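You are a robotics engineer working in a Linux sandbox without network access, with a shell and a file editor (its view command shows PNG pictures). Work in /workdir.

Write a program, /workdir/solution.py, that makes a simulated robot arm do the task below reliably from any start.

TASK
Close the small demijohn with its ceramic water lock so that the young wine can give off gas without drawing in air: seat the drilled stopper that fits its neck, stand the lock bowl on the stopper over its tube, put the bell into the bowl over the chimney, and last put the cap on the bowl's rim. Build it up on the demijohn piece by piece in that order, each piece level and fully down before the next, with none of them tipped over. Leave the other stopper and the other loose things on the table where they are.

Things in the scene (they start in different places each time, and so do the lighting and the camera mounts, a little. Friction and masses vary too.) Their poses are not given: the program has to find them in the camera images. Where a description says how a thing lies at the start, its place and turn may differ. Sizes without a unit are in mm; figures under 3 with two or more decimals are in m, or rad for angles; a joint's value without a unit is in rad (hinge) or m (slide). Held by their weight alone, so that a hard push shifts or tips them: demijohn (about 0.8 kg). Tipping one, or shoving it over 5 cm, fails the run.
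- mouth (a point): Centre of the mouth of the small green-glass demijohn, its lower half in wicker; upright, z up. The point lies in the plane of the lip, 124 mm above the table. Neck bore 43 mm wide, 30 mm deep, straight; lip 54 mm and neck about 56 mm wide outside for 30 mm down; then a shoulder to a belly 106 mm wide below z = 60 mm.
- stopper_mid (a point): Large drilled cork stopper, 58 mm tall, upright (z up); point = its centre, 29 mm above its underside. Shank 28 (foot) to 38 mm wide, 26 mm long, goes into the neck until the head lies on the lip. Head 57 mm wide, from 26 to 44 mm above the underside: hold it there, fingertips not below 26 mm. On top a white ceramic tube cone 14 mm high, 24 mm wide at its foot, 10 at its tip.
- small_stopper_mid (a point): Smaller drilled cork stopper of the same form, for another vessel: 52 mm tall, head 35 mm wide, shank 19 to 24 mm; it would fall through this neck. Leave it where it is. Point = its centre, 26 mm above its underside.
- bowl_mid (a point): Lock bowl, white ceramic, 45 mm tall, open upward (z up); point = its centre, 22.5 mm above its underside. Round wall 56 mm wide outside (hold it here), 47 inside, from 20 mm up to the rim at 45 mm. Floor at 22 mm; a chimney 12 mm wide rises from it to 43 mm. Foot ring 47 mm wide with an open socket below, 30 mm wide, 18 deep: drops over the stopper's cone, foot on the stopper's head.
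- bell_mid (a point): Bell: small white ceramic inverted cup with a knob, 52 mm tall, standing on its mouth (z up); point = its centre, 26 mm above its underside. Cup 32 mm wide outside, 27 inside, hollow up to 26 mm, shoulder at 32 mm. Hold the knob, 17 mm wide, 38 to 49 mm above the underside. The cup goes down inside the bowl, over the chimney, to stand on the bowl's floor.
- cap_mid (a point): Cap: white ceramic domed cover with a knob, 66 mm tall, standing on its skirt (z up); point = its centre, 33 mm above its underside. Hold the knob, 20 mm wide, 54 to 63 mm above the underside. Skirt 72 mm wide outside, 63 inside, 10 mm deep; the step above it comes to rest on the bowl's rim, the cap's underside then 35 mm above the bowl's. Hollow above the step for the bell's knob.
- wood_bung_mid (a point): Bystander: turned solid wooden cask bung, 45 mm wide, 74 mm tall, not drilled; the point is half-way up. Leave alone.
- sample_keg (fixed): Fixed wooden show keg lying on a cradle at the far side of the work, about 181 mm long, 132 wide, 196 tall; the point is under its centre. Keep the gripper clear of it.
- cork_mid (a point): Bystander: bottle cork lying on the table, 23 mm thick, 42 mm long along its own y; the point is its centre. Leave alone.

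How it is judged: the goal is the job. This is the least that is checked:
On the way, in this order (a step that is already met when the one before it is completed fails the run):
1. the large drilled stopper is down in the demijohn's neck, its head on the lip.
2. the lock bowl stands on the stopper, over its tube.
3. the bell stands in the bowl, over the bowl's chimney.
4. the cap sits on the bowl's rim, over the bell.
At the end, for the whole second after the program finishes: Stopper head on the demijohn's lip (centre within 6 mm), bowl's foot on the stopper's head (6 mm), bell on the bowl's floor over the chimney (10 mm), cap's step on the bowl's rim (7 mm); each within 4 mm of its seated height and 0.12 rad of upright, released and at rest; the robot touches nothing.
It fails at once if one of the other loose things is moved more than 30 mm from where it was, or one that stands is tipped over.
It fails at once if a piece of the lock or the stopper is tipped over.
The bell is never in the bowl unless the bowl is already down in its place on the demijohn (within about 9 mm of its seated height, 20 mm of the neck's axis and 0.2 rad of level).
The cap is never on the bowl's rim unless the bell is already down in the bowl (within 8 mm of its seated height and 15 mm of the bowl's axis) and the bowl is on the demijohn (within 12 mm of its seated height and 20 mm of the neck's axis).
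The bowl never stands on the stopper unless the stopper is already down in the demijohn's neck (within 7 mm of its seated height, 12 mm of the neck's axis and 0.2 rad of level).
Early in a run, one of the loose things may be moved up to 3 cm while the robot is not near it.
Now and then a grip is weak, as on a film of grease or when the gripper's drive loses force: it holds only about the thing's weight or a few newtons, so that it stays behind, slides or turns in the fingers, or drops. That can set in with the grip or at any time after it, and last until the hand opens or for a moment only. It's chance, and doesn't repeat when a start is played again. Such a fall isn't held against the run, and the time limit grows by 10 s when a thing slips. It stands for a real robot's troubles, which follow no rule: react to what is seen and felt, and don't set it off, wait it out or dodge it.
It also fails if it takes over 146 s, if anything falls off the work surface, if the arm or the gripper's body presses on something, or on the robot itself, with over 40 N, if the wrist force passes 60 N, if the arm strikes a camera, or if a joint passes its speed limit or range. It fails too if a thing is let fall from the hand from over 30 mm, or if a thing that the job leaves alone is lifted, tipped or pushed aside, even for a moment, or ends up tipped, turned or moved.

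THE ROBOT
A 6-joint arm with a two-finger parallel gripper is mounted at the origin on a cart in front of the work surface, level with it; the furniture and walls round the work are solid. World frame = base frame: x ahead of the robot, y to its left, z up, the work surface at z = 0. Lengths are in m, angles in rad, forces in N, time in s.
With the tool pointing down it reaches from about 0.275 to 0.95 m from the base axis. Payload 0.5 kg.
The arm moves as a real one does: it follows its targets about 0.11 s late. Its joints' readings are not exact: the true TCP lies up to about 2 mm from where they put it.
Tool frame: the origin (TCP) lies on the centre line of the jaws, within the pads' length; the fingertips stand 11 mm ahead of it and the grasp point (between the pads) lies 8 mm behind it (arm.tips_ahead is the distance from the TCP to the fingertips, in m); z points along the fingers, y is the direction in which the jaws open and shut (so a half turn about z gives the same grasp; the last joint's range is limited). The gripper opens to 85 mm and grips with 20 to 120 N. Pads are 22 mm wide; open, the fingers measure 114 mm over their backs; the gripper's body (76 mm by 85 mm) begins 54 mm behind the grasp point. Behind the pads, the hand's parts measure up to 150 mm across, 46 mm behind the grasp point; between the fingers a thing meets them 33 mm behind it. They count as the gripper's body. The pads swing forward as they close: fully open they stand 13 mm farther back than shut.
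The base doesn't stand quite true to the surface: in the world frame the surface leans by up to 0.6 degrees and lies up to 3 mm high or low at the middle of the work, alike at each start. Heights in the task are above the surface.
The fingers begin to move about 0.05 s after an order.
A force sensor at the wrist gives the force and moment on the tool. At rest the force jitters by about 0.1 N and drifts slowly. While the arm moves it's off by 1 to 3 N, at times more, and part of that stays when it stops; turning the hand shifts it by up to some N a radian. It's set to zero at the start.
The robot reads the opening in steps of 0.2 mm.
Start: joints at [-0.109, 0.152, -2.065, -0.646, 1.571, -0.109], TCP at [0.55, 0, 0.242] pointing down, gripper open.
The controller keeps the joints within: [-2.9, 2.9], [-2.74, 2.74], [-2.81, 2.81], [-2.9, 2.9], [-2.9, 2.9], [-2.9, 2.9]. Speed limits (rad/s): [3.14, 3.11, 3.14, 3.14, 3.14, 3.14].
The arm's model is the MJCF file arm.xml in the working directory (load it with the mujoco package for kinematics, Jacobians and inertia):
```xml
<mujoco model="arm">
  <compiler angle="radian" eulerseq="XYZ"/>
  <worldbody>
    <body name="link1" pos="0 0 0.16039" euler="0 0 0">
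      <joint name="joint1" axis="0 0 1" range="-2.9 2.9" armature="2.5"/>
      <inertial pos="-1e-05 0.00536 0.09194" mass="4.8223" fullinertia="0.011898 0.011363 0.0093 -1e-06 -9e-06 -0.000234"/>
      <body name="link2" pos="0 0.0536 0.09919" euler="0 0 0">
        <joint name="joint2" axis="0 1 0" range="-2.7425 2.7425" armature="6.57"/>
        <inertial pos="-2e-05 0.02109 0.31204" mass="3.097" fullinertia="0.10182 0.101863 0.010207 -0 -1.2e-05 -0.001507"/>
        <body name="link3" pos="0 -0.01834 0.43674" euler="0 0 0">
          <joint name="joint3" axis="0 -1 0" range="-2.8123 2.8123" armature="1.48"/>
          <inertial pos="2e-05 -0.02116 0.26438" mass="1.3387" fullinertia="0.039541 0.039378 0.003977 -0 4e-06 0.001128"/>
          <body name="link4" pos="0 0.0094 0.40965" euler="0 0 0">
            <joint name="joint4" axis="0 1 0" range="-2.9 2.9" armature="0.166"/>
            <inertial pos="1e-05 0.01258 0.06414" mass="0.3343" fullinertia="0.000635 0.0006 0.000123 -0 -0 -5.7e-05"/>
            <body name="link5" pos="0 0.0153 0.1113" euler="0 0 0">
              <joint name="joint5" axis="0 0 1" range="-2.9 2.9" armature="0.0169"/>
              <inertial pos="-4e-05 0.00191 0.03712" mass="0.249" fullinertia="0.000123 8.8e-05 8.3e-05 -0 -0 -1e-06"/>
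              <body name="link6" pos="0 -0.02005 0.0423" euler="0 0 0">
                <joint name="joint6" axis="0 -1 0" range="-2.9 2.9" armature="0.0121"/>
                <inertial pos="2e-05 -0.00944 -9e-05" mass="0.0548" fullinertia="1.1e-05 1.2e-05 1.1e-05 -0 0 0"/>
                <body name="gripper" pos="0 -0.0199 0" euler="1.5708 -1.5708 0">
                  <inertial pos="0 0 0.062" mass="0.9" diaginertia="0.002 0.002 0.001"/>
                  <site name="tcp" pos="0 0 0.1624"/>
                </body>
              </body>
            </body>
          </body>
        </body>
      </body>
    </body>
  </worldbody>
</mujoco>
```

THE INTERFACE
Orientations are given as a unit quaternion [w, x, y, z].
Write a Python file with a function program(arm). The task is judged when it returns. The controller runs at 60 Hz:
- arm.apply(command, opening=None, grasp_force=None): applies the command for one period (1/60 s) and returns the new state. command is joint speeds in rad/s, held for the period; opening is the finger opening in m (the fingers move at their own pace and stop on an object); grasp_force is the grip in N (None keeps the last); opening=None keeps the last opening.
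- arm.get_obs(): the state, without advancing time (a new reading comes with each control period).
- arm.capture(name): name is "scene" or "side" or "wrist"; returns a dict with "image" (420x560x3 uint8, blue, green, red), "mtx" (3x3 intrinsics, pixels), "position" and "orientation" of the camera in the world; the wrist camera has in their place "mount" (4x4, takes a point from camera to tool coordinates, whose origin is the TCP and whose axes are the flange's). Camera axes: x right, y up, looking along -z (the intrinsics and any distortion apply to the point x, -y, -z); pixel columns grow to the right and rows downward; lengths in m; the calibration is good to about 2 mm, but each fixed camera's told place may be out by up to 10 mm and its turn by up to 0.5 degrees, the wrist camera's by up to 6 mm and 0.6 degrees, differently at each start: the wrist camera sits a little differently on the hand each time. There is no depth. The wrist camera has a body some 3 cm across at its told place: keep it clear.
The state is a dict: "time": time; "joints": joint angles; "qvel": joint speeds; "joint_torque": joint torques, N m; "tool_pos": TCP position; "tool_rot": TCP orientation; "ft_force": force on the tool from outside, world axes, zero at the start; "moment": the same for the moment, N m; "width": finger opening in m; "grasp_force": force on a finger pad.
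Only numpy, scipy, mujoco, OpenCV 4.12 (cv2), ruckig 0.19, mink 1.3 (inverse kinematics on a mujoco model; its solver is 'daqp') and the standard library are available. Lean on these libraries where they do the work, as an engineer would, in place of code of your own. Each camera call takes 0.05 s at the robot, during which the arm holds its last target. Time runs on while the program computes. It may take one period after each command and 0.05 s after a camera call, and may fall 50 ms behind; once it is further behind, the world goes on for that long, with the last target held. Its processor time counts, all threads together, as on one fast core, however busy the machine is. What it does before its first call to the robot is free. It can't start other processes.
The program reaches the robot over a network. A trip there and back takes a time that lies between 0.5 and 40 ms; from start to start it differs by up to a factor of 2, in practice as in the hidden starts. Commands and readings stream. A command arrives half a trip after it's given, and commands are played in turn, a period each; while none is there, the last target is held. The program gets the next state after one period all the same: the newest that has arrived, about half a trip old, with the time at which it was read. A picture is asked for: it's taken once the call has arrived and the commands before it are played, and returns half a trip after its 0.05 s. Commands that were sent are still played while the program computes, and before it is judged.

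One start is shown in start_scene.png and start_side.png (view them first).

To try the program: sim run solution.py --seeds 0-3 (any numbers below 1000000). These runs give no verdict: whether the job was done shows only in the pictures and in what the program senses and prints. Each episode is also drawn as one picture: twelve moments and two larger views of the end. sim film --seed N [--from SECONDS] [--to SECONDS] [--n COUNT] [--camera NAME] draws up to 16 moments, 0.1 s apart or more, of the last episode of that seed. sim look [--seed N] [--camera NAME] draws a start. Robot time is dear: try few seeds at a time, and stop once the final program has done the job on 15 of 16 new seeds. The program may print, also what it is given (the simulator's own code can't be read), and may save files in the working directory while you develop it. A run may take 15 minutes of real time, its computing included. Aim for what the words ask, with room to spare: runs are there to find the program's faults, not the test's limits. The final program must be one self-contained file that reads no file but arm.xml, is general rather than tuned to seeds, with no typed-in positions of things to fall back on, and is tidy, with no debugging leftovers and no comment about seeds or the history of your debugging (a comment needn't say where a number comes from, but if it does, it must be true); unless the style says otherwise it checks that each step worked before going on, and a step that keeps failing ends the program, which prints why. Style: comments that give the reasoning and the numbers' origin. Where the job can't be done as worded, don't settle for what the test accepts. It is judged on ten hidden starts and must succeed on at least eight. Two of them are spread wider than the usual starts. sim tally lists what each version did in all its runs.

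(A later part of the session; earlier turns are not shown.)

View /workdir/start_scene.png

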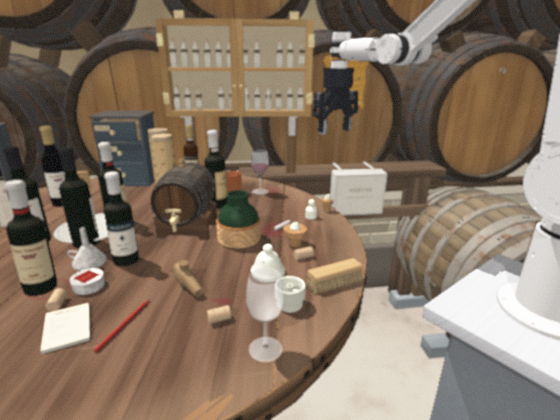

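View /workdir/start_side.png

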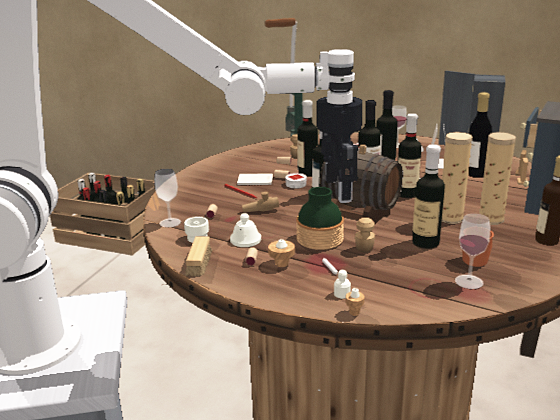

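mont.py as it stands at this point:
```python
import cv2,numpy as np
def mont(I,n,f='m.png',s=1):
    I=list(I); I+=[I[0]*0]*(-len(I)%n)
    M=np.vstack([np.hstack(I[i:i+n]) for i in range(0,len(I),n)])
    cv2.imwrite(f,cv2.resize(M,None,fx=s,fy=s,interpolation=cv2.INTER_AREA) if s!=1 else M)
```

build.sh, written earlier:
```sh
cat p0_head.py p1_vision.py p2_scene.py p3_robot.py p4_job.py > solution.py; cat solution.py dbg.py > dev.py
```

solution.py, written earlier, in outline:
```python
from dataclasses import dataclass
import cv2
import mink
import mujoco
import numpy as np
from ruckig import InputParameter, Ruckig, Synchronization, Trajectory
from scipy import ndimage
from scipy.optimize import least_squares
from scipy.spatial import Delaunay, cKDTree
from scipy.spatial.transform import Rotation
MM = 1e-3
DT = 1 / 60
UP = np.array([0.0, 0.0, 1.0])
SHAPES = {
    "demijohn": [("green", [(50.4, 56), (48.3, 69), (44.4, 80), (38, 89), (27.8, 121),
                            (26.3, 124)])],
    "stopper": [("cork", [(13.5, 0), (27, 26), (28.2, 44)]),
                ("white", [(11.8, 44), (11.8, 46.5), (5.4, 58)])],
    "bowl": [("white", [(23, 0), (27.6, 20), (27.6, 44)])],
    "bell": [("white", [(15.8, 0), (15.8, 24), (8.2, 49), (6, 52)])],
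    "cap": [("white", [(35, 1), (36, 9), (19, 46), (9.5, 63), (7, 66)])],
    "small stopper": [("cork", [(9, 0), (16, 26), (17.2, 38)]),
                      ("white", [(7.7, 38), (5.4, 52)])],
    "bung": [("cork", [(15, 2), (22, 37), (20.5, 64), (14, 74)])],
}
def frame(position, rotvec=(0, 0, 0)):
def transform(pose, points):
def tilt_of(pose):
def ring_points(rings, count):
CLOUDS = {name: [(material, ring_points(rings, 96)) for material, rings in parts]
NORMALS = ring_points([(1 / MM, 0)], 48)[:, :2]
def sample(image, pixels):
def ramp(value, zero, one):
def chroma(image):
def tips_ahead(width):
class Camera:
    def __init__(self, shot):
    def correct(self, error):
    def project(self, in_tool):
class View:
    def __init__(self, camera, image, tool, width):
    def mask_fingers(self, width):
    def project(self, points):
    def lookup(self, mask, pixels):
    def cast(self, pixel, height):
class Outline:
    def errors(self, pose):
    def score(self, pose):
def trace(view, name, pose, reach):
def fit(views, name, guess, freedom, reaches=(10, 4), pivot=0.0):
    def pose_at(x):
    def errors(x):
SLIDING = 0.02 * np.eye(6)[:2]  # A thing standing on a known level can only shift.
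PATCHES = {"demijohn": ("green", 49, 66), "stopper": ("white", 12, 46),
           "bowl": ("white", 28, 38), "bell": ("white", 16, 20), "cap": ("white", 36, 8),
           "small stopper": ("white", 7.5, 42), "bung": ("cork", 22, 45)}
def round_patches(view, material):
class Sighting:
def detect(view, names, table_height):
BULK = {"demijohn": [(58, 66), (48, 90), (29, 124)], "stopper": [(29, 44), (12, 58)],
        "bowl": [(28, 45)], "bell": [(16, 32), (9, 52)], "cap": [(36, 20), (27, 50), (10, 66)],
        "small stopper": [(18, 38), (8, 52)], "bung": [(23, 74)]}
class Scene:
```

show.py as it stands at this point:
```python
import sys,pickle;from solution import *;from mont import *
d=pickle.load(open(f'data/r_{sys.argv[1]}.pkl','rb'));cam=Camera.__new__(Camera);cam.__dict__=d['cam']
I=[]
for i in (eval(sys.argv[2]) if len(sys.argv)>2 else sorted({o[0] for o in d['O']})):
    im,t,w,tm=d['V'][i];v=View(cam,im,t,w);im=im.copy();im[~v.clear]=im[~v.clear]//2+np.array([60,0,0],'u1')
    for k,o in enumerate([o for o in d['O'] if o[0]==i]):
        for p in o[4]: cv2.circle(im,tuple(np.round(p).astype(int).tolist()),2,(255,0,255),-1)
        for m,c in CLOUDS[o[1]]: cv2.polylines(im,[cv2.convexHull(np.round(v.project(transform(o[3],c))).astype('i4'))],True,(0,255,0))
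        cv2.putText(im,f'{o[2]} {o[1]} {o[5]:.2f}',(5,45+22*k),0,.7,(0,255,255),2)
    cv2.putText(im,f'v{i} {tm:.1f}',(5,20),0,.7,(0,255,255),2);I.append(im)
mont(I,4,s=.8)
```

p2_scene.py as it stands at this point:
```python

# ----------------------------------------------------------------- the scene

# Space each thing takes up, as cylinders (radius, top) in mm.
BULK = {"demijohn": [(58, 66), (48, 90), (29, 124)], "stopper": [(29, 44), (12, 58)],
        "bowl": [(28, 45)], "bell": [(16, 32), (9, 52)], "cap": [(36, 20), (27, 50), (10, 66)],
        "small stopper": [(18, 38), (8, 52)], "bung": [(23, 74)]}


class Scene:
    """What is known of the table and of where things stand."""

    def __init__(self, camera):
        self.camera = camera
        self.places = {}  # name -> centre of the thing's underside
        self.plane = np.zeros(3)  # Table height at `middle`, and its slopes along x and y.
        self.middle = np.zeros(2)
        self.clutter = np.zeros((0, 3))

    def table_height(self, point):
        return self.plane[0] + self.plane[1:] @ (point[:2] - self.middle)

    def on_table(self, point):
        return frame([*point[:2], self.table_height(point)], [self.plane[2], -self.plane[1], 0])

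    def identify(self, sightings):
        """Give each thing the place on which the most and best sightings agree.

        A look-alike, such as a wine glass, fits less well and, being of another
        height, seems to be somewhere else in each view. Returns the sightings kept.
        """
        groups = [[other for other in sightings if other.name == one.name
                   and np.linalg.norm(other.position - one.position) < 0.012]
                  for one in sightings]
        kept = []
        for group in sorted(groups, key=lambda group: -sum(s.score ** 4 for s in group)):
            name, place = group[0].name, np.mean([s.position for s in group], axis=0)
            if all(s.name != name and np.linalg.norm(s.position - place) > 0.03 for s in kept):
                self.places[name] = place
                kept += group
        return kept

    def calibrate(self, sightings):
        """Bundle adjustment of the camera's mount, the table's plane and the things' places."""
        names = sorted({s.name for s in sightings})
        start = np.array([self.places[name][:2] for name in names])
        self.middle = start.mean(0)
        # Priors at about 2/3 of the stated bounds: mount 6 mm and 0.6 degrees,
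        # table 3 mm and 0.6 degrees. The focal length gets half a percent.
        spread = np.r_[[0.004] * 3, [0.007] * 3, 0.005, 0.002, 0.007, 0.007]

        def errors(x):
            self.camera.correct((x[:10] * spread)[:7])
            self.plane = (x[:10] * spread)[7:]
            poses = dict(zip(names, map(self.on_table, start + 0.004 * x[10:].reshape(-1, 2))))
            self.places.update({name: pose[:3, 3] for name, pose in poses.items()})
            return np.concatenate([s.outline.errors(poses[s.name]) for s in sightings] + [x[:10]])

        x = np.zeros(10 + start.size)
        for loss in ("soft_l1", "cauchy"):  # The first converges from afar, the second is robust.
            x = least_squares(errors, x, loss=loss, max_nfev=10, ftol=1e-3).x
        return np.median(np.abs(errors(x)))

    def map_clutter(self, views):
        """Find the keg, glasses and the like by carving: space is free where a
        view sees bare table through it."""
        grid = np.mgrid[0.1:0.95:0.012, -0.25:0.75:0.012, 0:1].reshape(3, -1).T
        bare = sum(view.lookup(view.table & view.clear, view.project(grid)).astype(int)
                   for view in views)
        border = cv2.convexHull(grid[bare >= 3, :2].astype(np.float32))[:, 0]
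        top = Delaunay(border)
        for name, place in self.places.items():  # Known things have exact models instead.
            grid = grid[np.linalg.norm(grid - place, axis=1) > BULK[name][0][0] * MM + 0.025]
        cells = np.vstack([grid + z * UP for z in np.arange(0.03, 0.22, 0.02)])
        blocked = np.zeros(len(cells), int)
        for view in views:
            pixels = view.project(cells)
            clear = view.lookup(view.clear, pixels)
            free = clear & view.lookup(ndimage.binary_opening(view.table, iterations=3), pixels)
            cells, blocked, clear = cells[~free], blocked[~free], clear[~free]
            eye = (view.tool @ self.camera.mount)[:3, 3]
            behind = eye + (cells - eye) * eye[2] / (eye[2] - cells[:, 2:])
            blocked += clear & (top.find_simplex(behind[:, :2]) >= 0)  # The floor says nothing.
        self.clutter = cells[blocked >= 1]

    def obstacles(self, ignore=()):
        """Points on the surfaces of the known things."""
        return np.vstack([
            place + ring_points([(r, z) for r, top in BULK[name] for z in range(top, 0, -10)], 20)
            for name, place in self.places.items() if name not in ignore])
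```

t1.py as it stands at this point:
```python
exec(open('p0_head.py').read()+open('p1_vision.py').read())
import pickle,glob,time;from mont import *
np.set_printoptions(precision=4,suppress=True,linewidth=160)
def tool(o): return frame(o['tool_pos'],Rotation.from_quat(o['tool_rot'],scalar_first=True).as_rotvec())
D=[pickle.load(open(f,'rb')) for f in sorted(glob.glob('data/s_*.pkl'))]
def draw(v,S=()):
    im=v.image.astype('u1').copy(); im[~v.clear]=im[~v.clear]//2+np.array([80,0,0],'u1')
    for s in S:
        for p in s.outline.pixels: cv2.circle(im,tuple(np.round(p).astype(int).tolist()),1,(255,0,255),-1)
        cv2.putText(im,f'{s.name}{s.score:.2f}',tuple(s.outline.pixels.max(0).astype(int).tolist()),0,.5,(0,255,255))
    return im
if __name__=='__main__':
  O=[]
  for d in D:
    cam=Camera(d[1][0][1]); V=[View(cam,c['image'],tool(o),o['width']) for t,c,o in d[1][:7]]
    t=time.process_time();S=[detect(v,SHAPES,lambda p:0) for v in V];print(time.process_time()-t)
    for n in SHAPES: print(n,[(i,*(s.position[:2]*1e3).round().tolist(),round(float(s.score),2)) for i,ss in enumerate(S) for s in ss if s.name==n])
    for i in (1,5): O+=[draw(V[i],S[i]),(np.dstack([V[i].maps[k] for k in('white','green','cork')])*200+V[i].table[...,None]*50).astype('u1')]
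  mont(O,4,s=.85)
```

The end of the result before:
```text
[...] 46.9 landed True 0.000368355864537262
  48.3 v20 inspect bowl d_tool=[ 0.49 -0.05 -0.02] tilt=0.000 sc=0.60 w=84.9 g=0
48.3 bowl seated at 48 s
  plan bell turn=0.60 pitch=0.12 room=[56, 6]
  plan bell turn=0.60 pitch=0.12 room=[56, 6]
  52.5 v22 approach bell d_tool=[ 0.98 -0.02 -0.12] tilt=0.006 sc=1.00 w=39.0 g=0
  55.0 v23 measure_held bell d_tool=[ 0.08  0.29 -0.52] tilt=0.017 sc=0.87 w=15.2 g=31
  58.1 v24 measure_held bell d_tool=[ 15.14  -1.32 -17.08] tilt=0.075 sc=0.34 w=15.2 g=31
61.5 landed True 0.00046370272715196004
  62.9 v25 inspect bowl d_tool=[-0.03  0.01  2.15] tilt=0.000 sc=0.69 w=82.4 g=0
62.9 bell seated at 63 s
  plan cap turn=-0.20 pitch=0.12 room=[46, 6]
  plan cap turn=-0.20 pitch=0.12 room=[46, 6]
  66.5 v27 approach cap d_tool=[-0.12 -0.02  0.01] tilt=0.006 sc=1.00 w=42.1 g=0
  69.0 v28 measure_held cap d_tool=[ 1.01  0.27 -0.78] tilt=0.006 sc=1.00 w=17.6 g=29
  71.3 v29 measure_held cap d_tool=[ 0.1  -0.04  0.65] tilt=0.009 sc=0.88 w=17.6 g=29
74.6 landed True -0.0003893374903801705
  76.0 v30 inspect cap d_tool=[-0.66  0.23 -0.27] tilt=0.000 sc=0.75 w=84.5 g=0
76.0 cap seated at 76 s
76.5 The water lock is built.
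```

```bash
cd /workdir; python show.py 86058; cat > pl.py <<'E'
import sys,pickle,numpy as np,cv2
d=pickle.load(open(f'data/r_{sys.argv[1]}.pkl','rb'));L=d['L']
im=np.full((1000,1900,3),255,'u1')
for p in d['clutter']: cv2.circle(im,(int(750-p[1]*1e3),int(1000-p[0]*1e3)),6,cv2.applyColorMap(np.uint8([[p[2]*1200]]),cv2.COLORMAP_TURBO)[0,0].tolist(),-1)
for n,p in d['places'].items(): cv2.putText(im,n,(int(750-p[1]*1e3),int(1000-p[0]*1e3)),0,.5,0)
for k,(c,s) in enumerate([(9,10),(10,10),(11,10),(12,1500),(13,3)]):
    cv2.polylines(im,[np.c_[1000+L[:,0]*900/L[-1,0],150+k*200-L[:,c]*s].astype('i4')],False,0)
cv2.imwrite('m2.png',im)
E
python pl.py 86058
```

View /workdir/pics/film_6_1.png

View /workdir/m.png

View /workdir/m2.png

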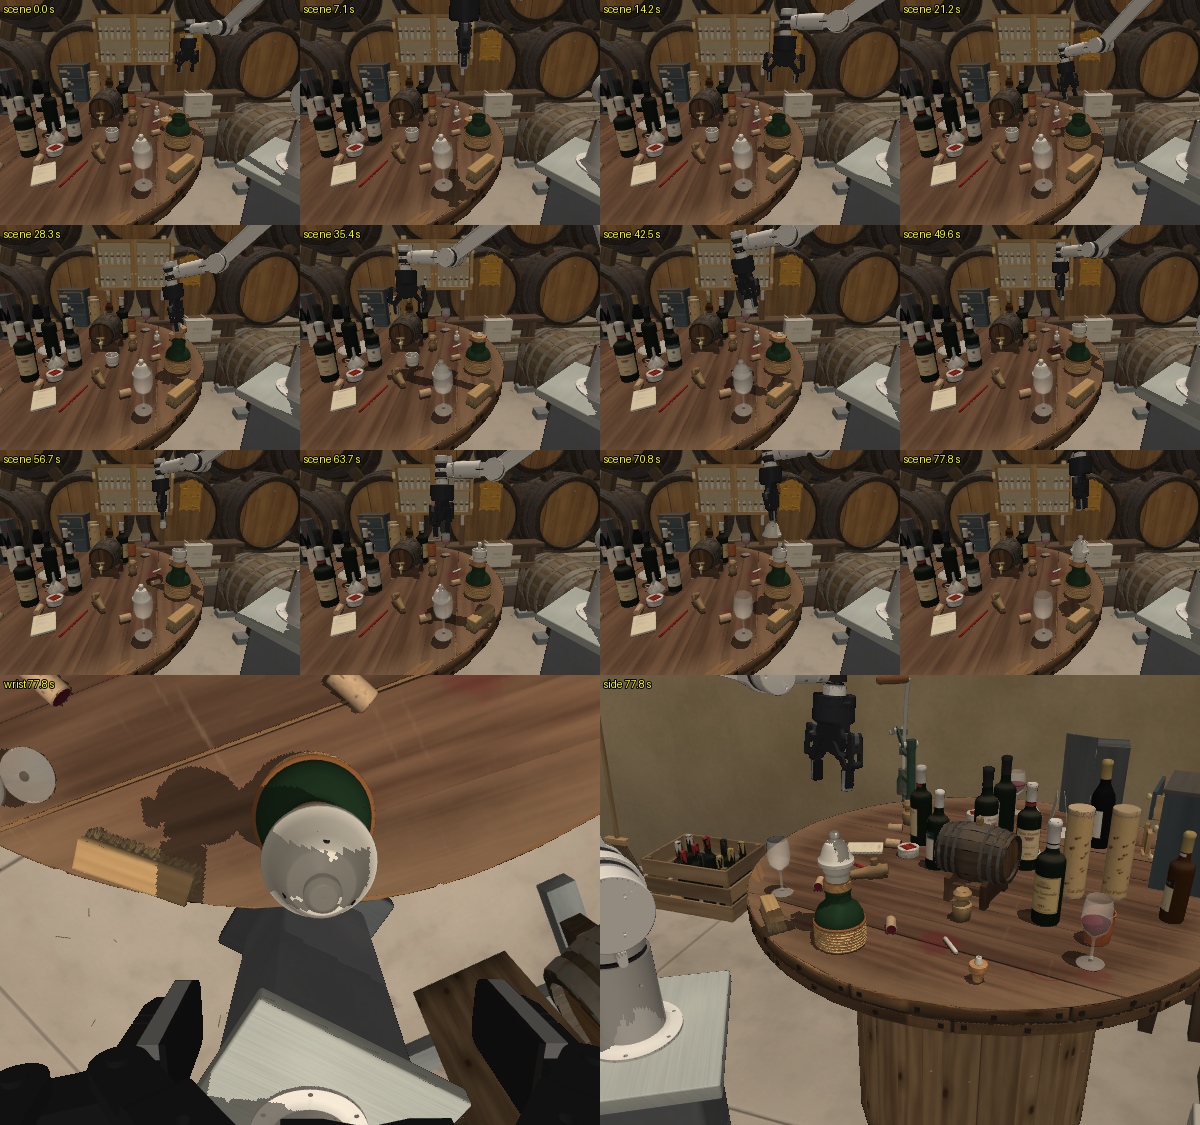

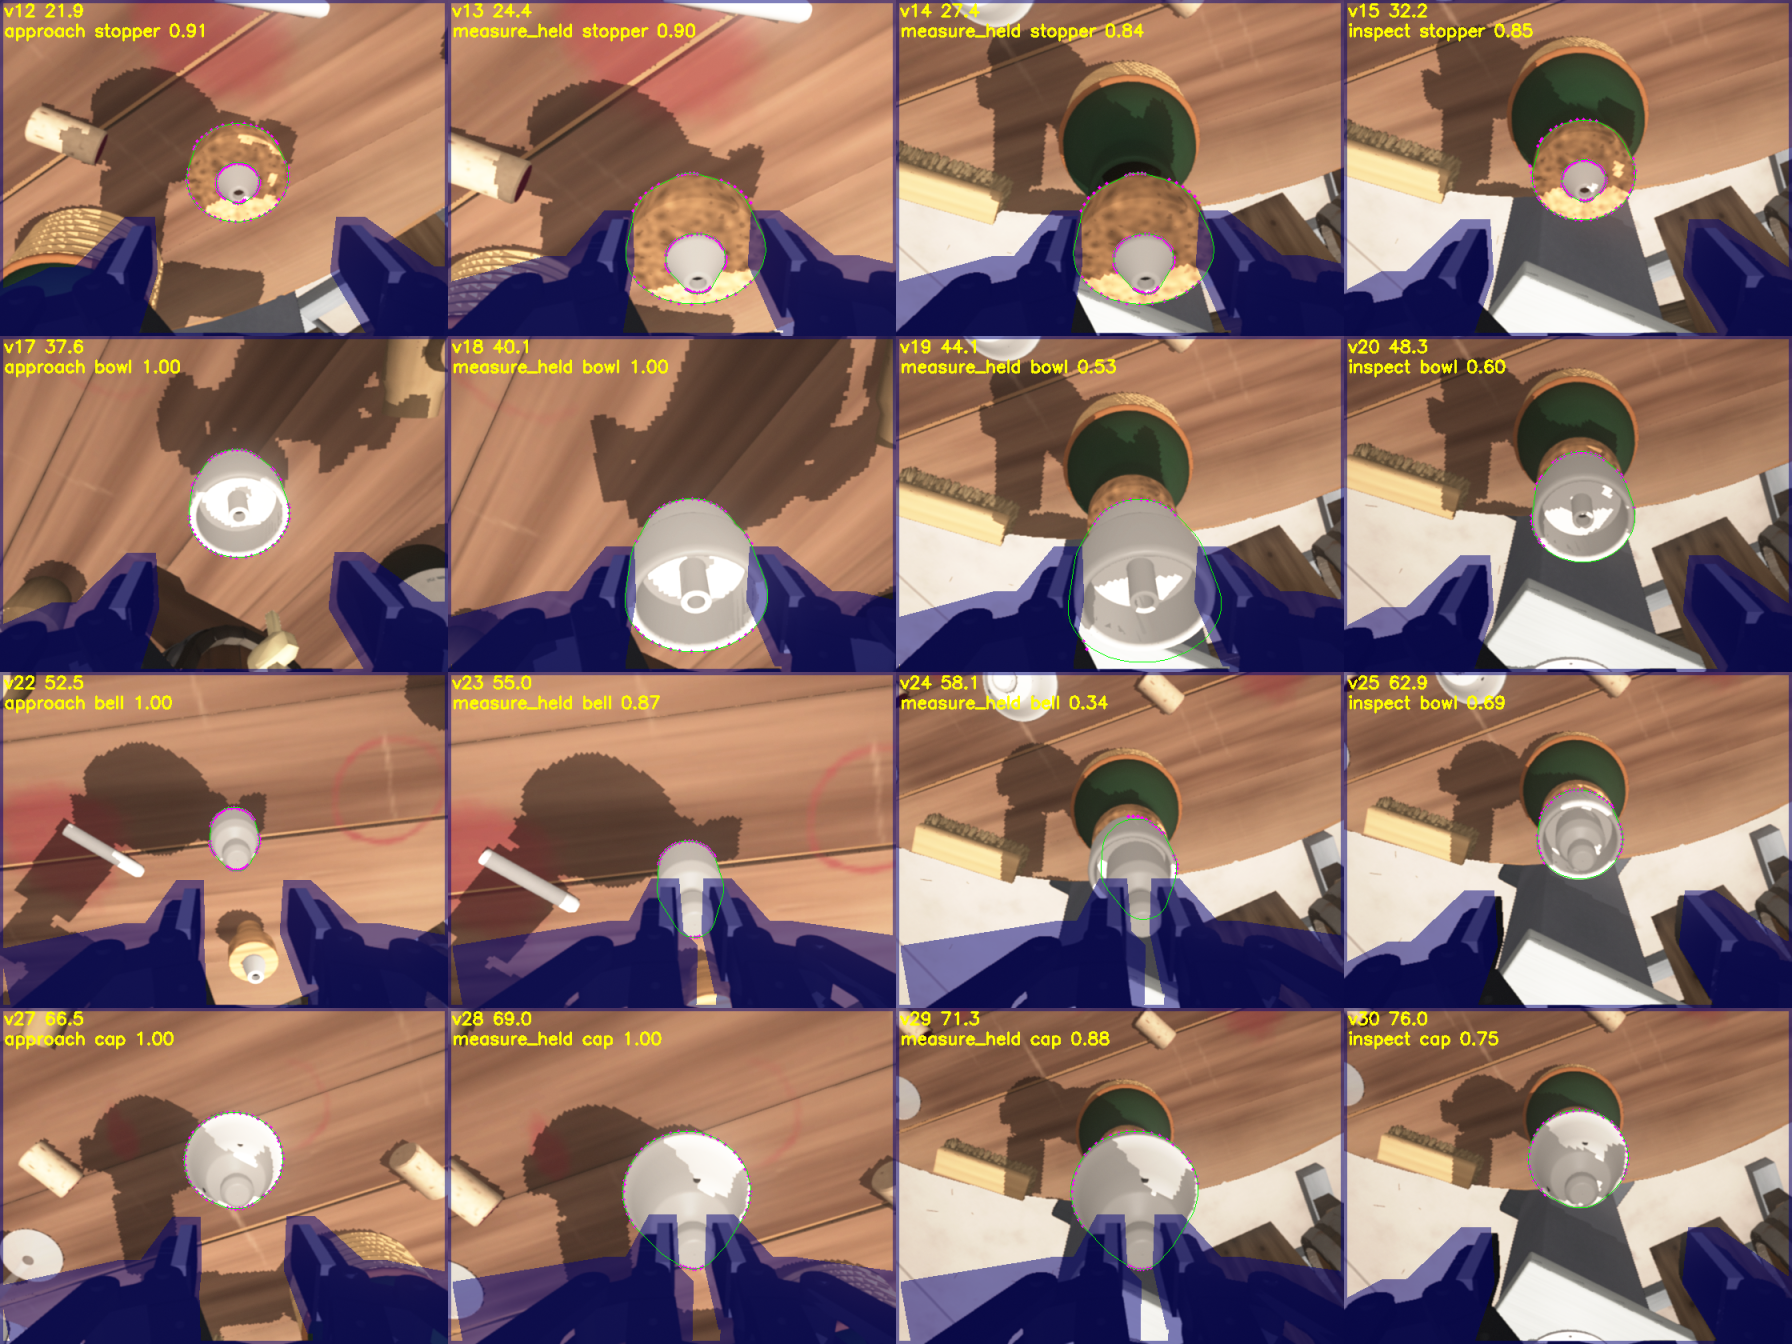

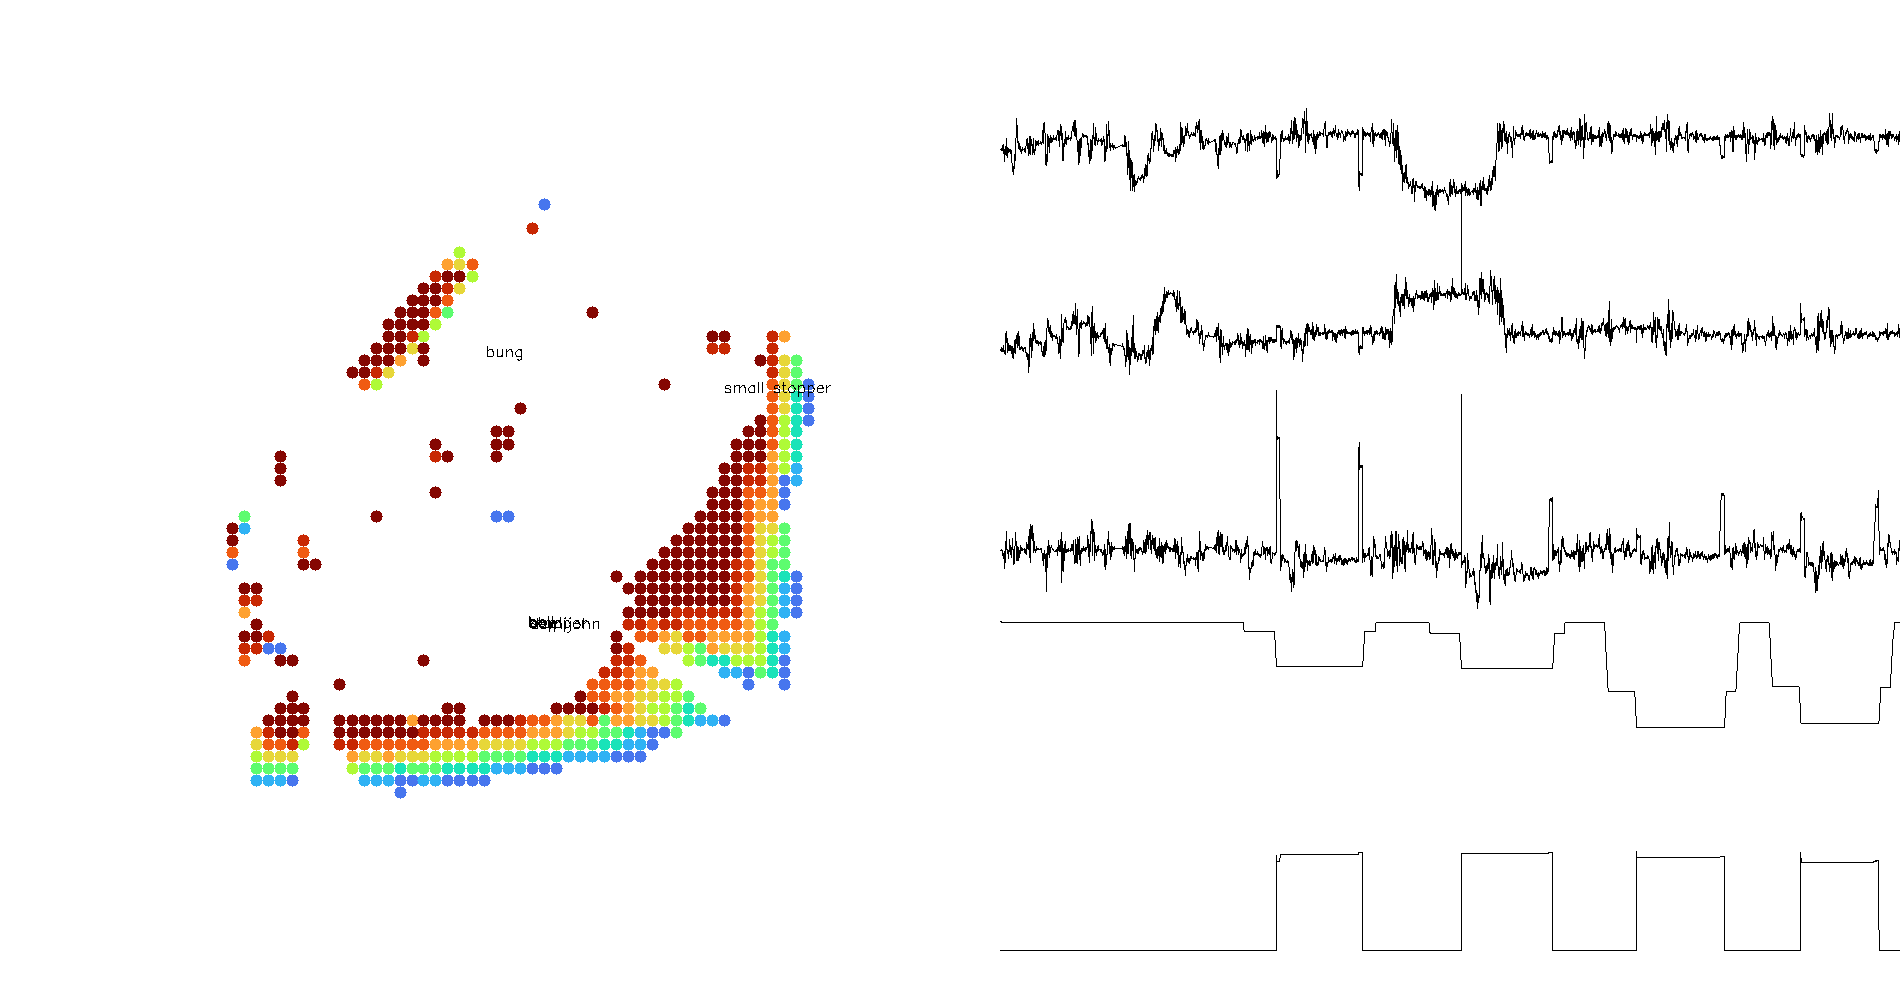

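```bash
cd /workdir; python - <<'E'
s=open('p2_scene.py').read()
a=s.index('    def map_clutter');b=s.index('    def obstacles')
s=s[:a]+'''    def map_clutter(self, views):
        """Find the keg, glasses and the like: space is free where bare table is seen through it."""
        grid = np.moveaxis(np.mgrid[0.15:0.95:0.012, -0.2:0.7:0.012, 0:0.21:0.02], 0, -1)
        ground, cells = grid[:, :, 0].reshape(-1, 3), grid.reshape(-1, 3)
        seen, free = np.zeros((2, len(cells)), int)
        for view in views:
            pixels = view.project(cells)
            bare = cv2.morphologyEx(view.table.astype(np.uint8), cv2.MORPH_OPEN, np.ones((9, 9)))
            seen += view.lookup(view.clear, pixels)
            free += view.lookup(view.clear & (bare > 0), pixels)
        seen, free = seen.reshape(grid.shape[:3]), free.reshape(grid.shape[:3])
        # The floor beyond the table's near edge is no obstacle. The top is the hull
        # of the largest bare region, which goes on behind what hides its far side.
        regions = ndimage.label(ndimage.binary_opening(free[..., 0] > 0.6 * seen[..., 0],
                                                       iterations=2))[0].ravel()
        bare = ground[regions == np.argmax(np.bincount(regions)[1:]) + 1, :2]
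        top = Delaunay(cv2.convexHull(np.vstack([bare, 1.5 * bare]).astype(np.float32))[:, 0])
        unknown = top.find_simplex(0.95 * ground[:, :2]) >= 0
        for name, place in self.places.items():  # Known things have exact models instead.
            unknown &= np.linalg.norm(ground - place, axis=1) > BULK[name][0][0] * MM + 0.025
        solid = (free == 0) & (seen > 0) & unknown.reshape(*grid.shape[:2], 1)
        for level in range(1, solid.shape[2]):  # Nothing floats, or overhangs by much.
            solid[..., level] &= ndimage.binary_dilation(solid[..., level - 1])
        self.clutter = grid[solid & (grid[..., 2] > 0)]

'''+s[b:]
open('p2_scene.py','w').write(s)
E
sh build.sh; cat > t3.py <<'E'
from solution import *
import pickle,glob,time;from mont import *
def tool(o): return frame(o['tool_pos'],Rotation.from_quat(o['tool_rot'],scalar_first=True).as_rotvec())
O=[]
def sets():
  for f in sorted(glob.glob('data/s_*.pkl'))[1:]:
    d=pickle.load(open(f,'rb'));cam=Camera(d[1][0][1]); yield cam,[View(cam,c['image'],tool(o),o['width']) for t,c,o in d[1][:7]]
  d=pickle.load(open('data/r_86058.pkl','rb'));cam=Camera.__new__(Camera);cam.__dict__=d['cam'];yield cam,[View(cam,*v[:3]) for v in d['V'][:11]]
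for cam,V in sets():
    sc=Scene(cam);S=sc.identify([s for v in V for s in detect(v,SHAPES,sc.table_height)]);print(sc.calibrate(S));t=time.process_time();sc.map_clutter(V);print(time.process_time()-t)
    vv,uu=np.mgrid[:900,:1000];P=np.c_[1-vv.ravel()/1e3,.75-uu.ravel()/1e3,0*uu.ravel()]
    acc=np.zeros((900,1000,3));n=np.zeros((900,1000,1))+1e-6
    for v in V:
        px=v.project(P);m=v.lookup(v.clear,px).reshape(900,1000,1);acc+=sample(v.image,px.reshape(900,1000,2))*m;n+=m
    im=(acc/n).astype('u1')
    for p in sc.clutter: cv2.circle(im,(int(750-p[1]*1e3),int(1000-p[0]*1e3)),4,cv2.applyColorMap(np.uint8([[p[2]*1200]]),cv2.COLORMAP_TURBO)[0,0].tolist(),-1)
    for n,p in sc.places.items(): cv2.putText(im,n,(int(750-p[1]*1e3),int(1000-p[0]*1e3)),0,.6,(0,255,255),2)
    O.append(im)
mont(O,2,s=.8)
E
OMP_NUM_THREADS=1 python t3.py; python -c "
import pickle,numpy as np;np.set_printoptions(precision=2,suppress=True,linewidth=170)
L=pickle.load(open('data/r_86058.pkl','rb'))['L']
for a,b in[(23.0,23.8),(30.2,31.2)]:
  for l in L[(L[:,0]>a)&(L[:,0]<b)][::2]: print(np.r_[l[0],l[3]*1e3,l[8]*1e3,l[9:12],l[12]*1e3,l[13]])"
```

View /workdir/m.png

```text
0.26889643399784546
0.026300669999999915
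0.21960086855447974
0.02158218699999992
0.23659955927213172
0.02163019700000035
0.2660610561285748
0.0338263560000005
[23.02 37.8  40.42  1.5   1.14 -0.94 79.06  0.  ]
[23.05 37.76 39.01  1.24  1.04 -1.38 79.06  0.  ]
[23.08 37.76 38.12  1.28  1.26 -1.26 79.06  0.  ]
[23.12 37.76 37.72  1.05  0.99 -1.06 79.06  0.  ]
[23.15 37.76 37.69  0.96  0.77 -0.52 79.06  0.  ]
[23.18 37.76 37.76  1.27  0.79 -0.37 79.06  0.  ]
[23.22 37.76 37.78  1.48  0.79 -0.38 79.06  0.  ]
[23.25 37.76 37.79  1.12  0.78 -0.31 79.06  0.  ]
[23.28 37.76 37.79  1.02  1.06 -0.37 79.06  0.  ]
[23.32 37.76 37.79  1.18  0.82 -0.51 79.06  0.  ]
[23.35 37.76 37.8   1.24  0.88 -0.41 76.68  0.  ]
[23.38 37.76 37.8   1.27  0.96 -0.25 72.1   0.  ]
[23.42 37.76 37.79  1.26  0.92 -0.37 67.53  0.  ]
[23.45 37.76 37.8   1.26  1.05 -0.35 62.77  0.  ]
[23.48 37.76 37.79  1.19  0.87 -0.29 58.01  0.  ]
[23.52 37.76 38.02 -1.67  2.46 13.8  55.63 30.25]
[23.55 37.76 38.05 -2.09  2.46 11.15 55.63 29.59]
[23.58 37.76 38.04 -2.66  2.47 11.23 55.63 29.55]
[23.62 37.76 38.04 -2.42  2.29 11.38 55.63 29.55]
[23.65 37.81 38.04 -2.65  2.28 11.27 55.63 29.55]
[23.68 38.15 38.04 -2.57  2.46 11.18 55.63 29.55]
[23.72 39.09 38.04 -2.49  2.3  11.18 55.63 29.55]
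[23.75 40.8  38.04 -2.43  2.44 11.26 55.63 29.54]
[23.78 43.06 38.08 -1.67  2.44  7.89 55.63 30.11]
[ 30.21 136.75 138.01   1.48   1.86  -1.29  55.45  31.85]
[ 30.24 136.51 137.78   1.58   2.01  -1.09  55.45  31.85]
[ 30.27 136.28 137.56   1.6    1.7   -1.03  55.45  31.85]
[ 30.31 136.05 137.33   1.57   1.72  -1.04  55.45  31.85]
[ 30.34 135.81 137.1    1.68   1.79  -1.21  55.45  31.85]
[ 30.38 135.58 136.87   1.8    1.85  -0.93  55.45  31.85]
[ 30.41 135.35 136.63   1.77   1.97  -1.1   55.45  31.85]
[ 30.44 135.11 136.4    1.93   1.8   -0.84  55.45  31.85]
[ 30.48 134.88 136.21   0.13   1.23   3.59  55.45  32.03]
[ 30.51 135.88 136.14  -3.28  -0.18   9.71  55.45  32.37]
[ 30.54 135.88 136.12  -2.57   0.11   8.39  55.45  32.44]
[ 30.57 135.88 136.13  -2.2    0.21   8.15  55.45  32.41]
[ 30.61 135.88 136.13  -2.46   0.46   8.46  55.45  32.41]
[ 30.64 135.88 136.13  -2.49   0.19   8.36  55.45  32.41]
[ 30.68 135.88 136.13  -2.36   0.26   8.21  55.45  32.41]
[ 30.71 135.88 136.13  -2.46   0.28   8.45  55.45  32.41]
[ 30.74 135.88 136.13  -2.51   0.31   8.33  55.45  32.41]
[ 30.77 135.88 136.13  -2.5    0.28   8.27  55.45  32.41]
[ 30.81 135.88 136.13  -2.47   0.26   8.4   55.45  32.41]
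[ 30.84 135.88 136.03   0.94   1.22  -1.23  57.83   0.  ]
[ 30.88 135.88 136.09   1.71   1.64  -0.1   62.4    0.  ]
[ 30.91 135.88 136.1    2.05   1.68  -0.18  67.16   0.  ]
[ 30.94 135.88 136.06   1.4    1.61  -1.16  71.92   0.  ]
[ 30.98 135.88 136.09   1.85   1.74  -0.5   76.31   0.  ]
[ 31.01 135.88 136.09   1.75   1.72  -0.31  78.69   0.  ]
[ 31.04 135.88 136.07   1.36   1.65  -0.59  79.06   0.  ]
[ 31.07 135.88 136.08   1.72   1.8   -0.5   79.06   0.  ]
[ 31.11 135.88 136.08   1.67   1.81  -0.61  79.06   0.  ]
[ 31.14 135.88 136.08   1.41   1.69  -0.65  79.06   0.  ]
[ 31.18 135.88 136.08   1.64   1.91  -0.52  79.06   0.  ]
```

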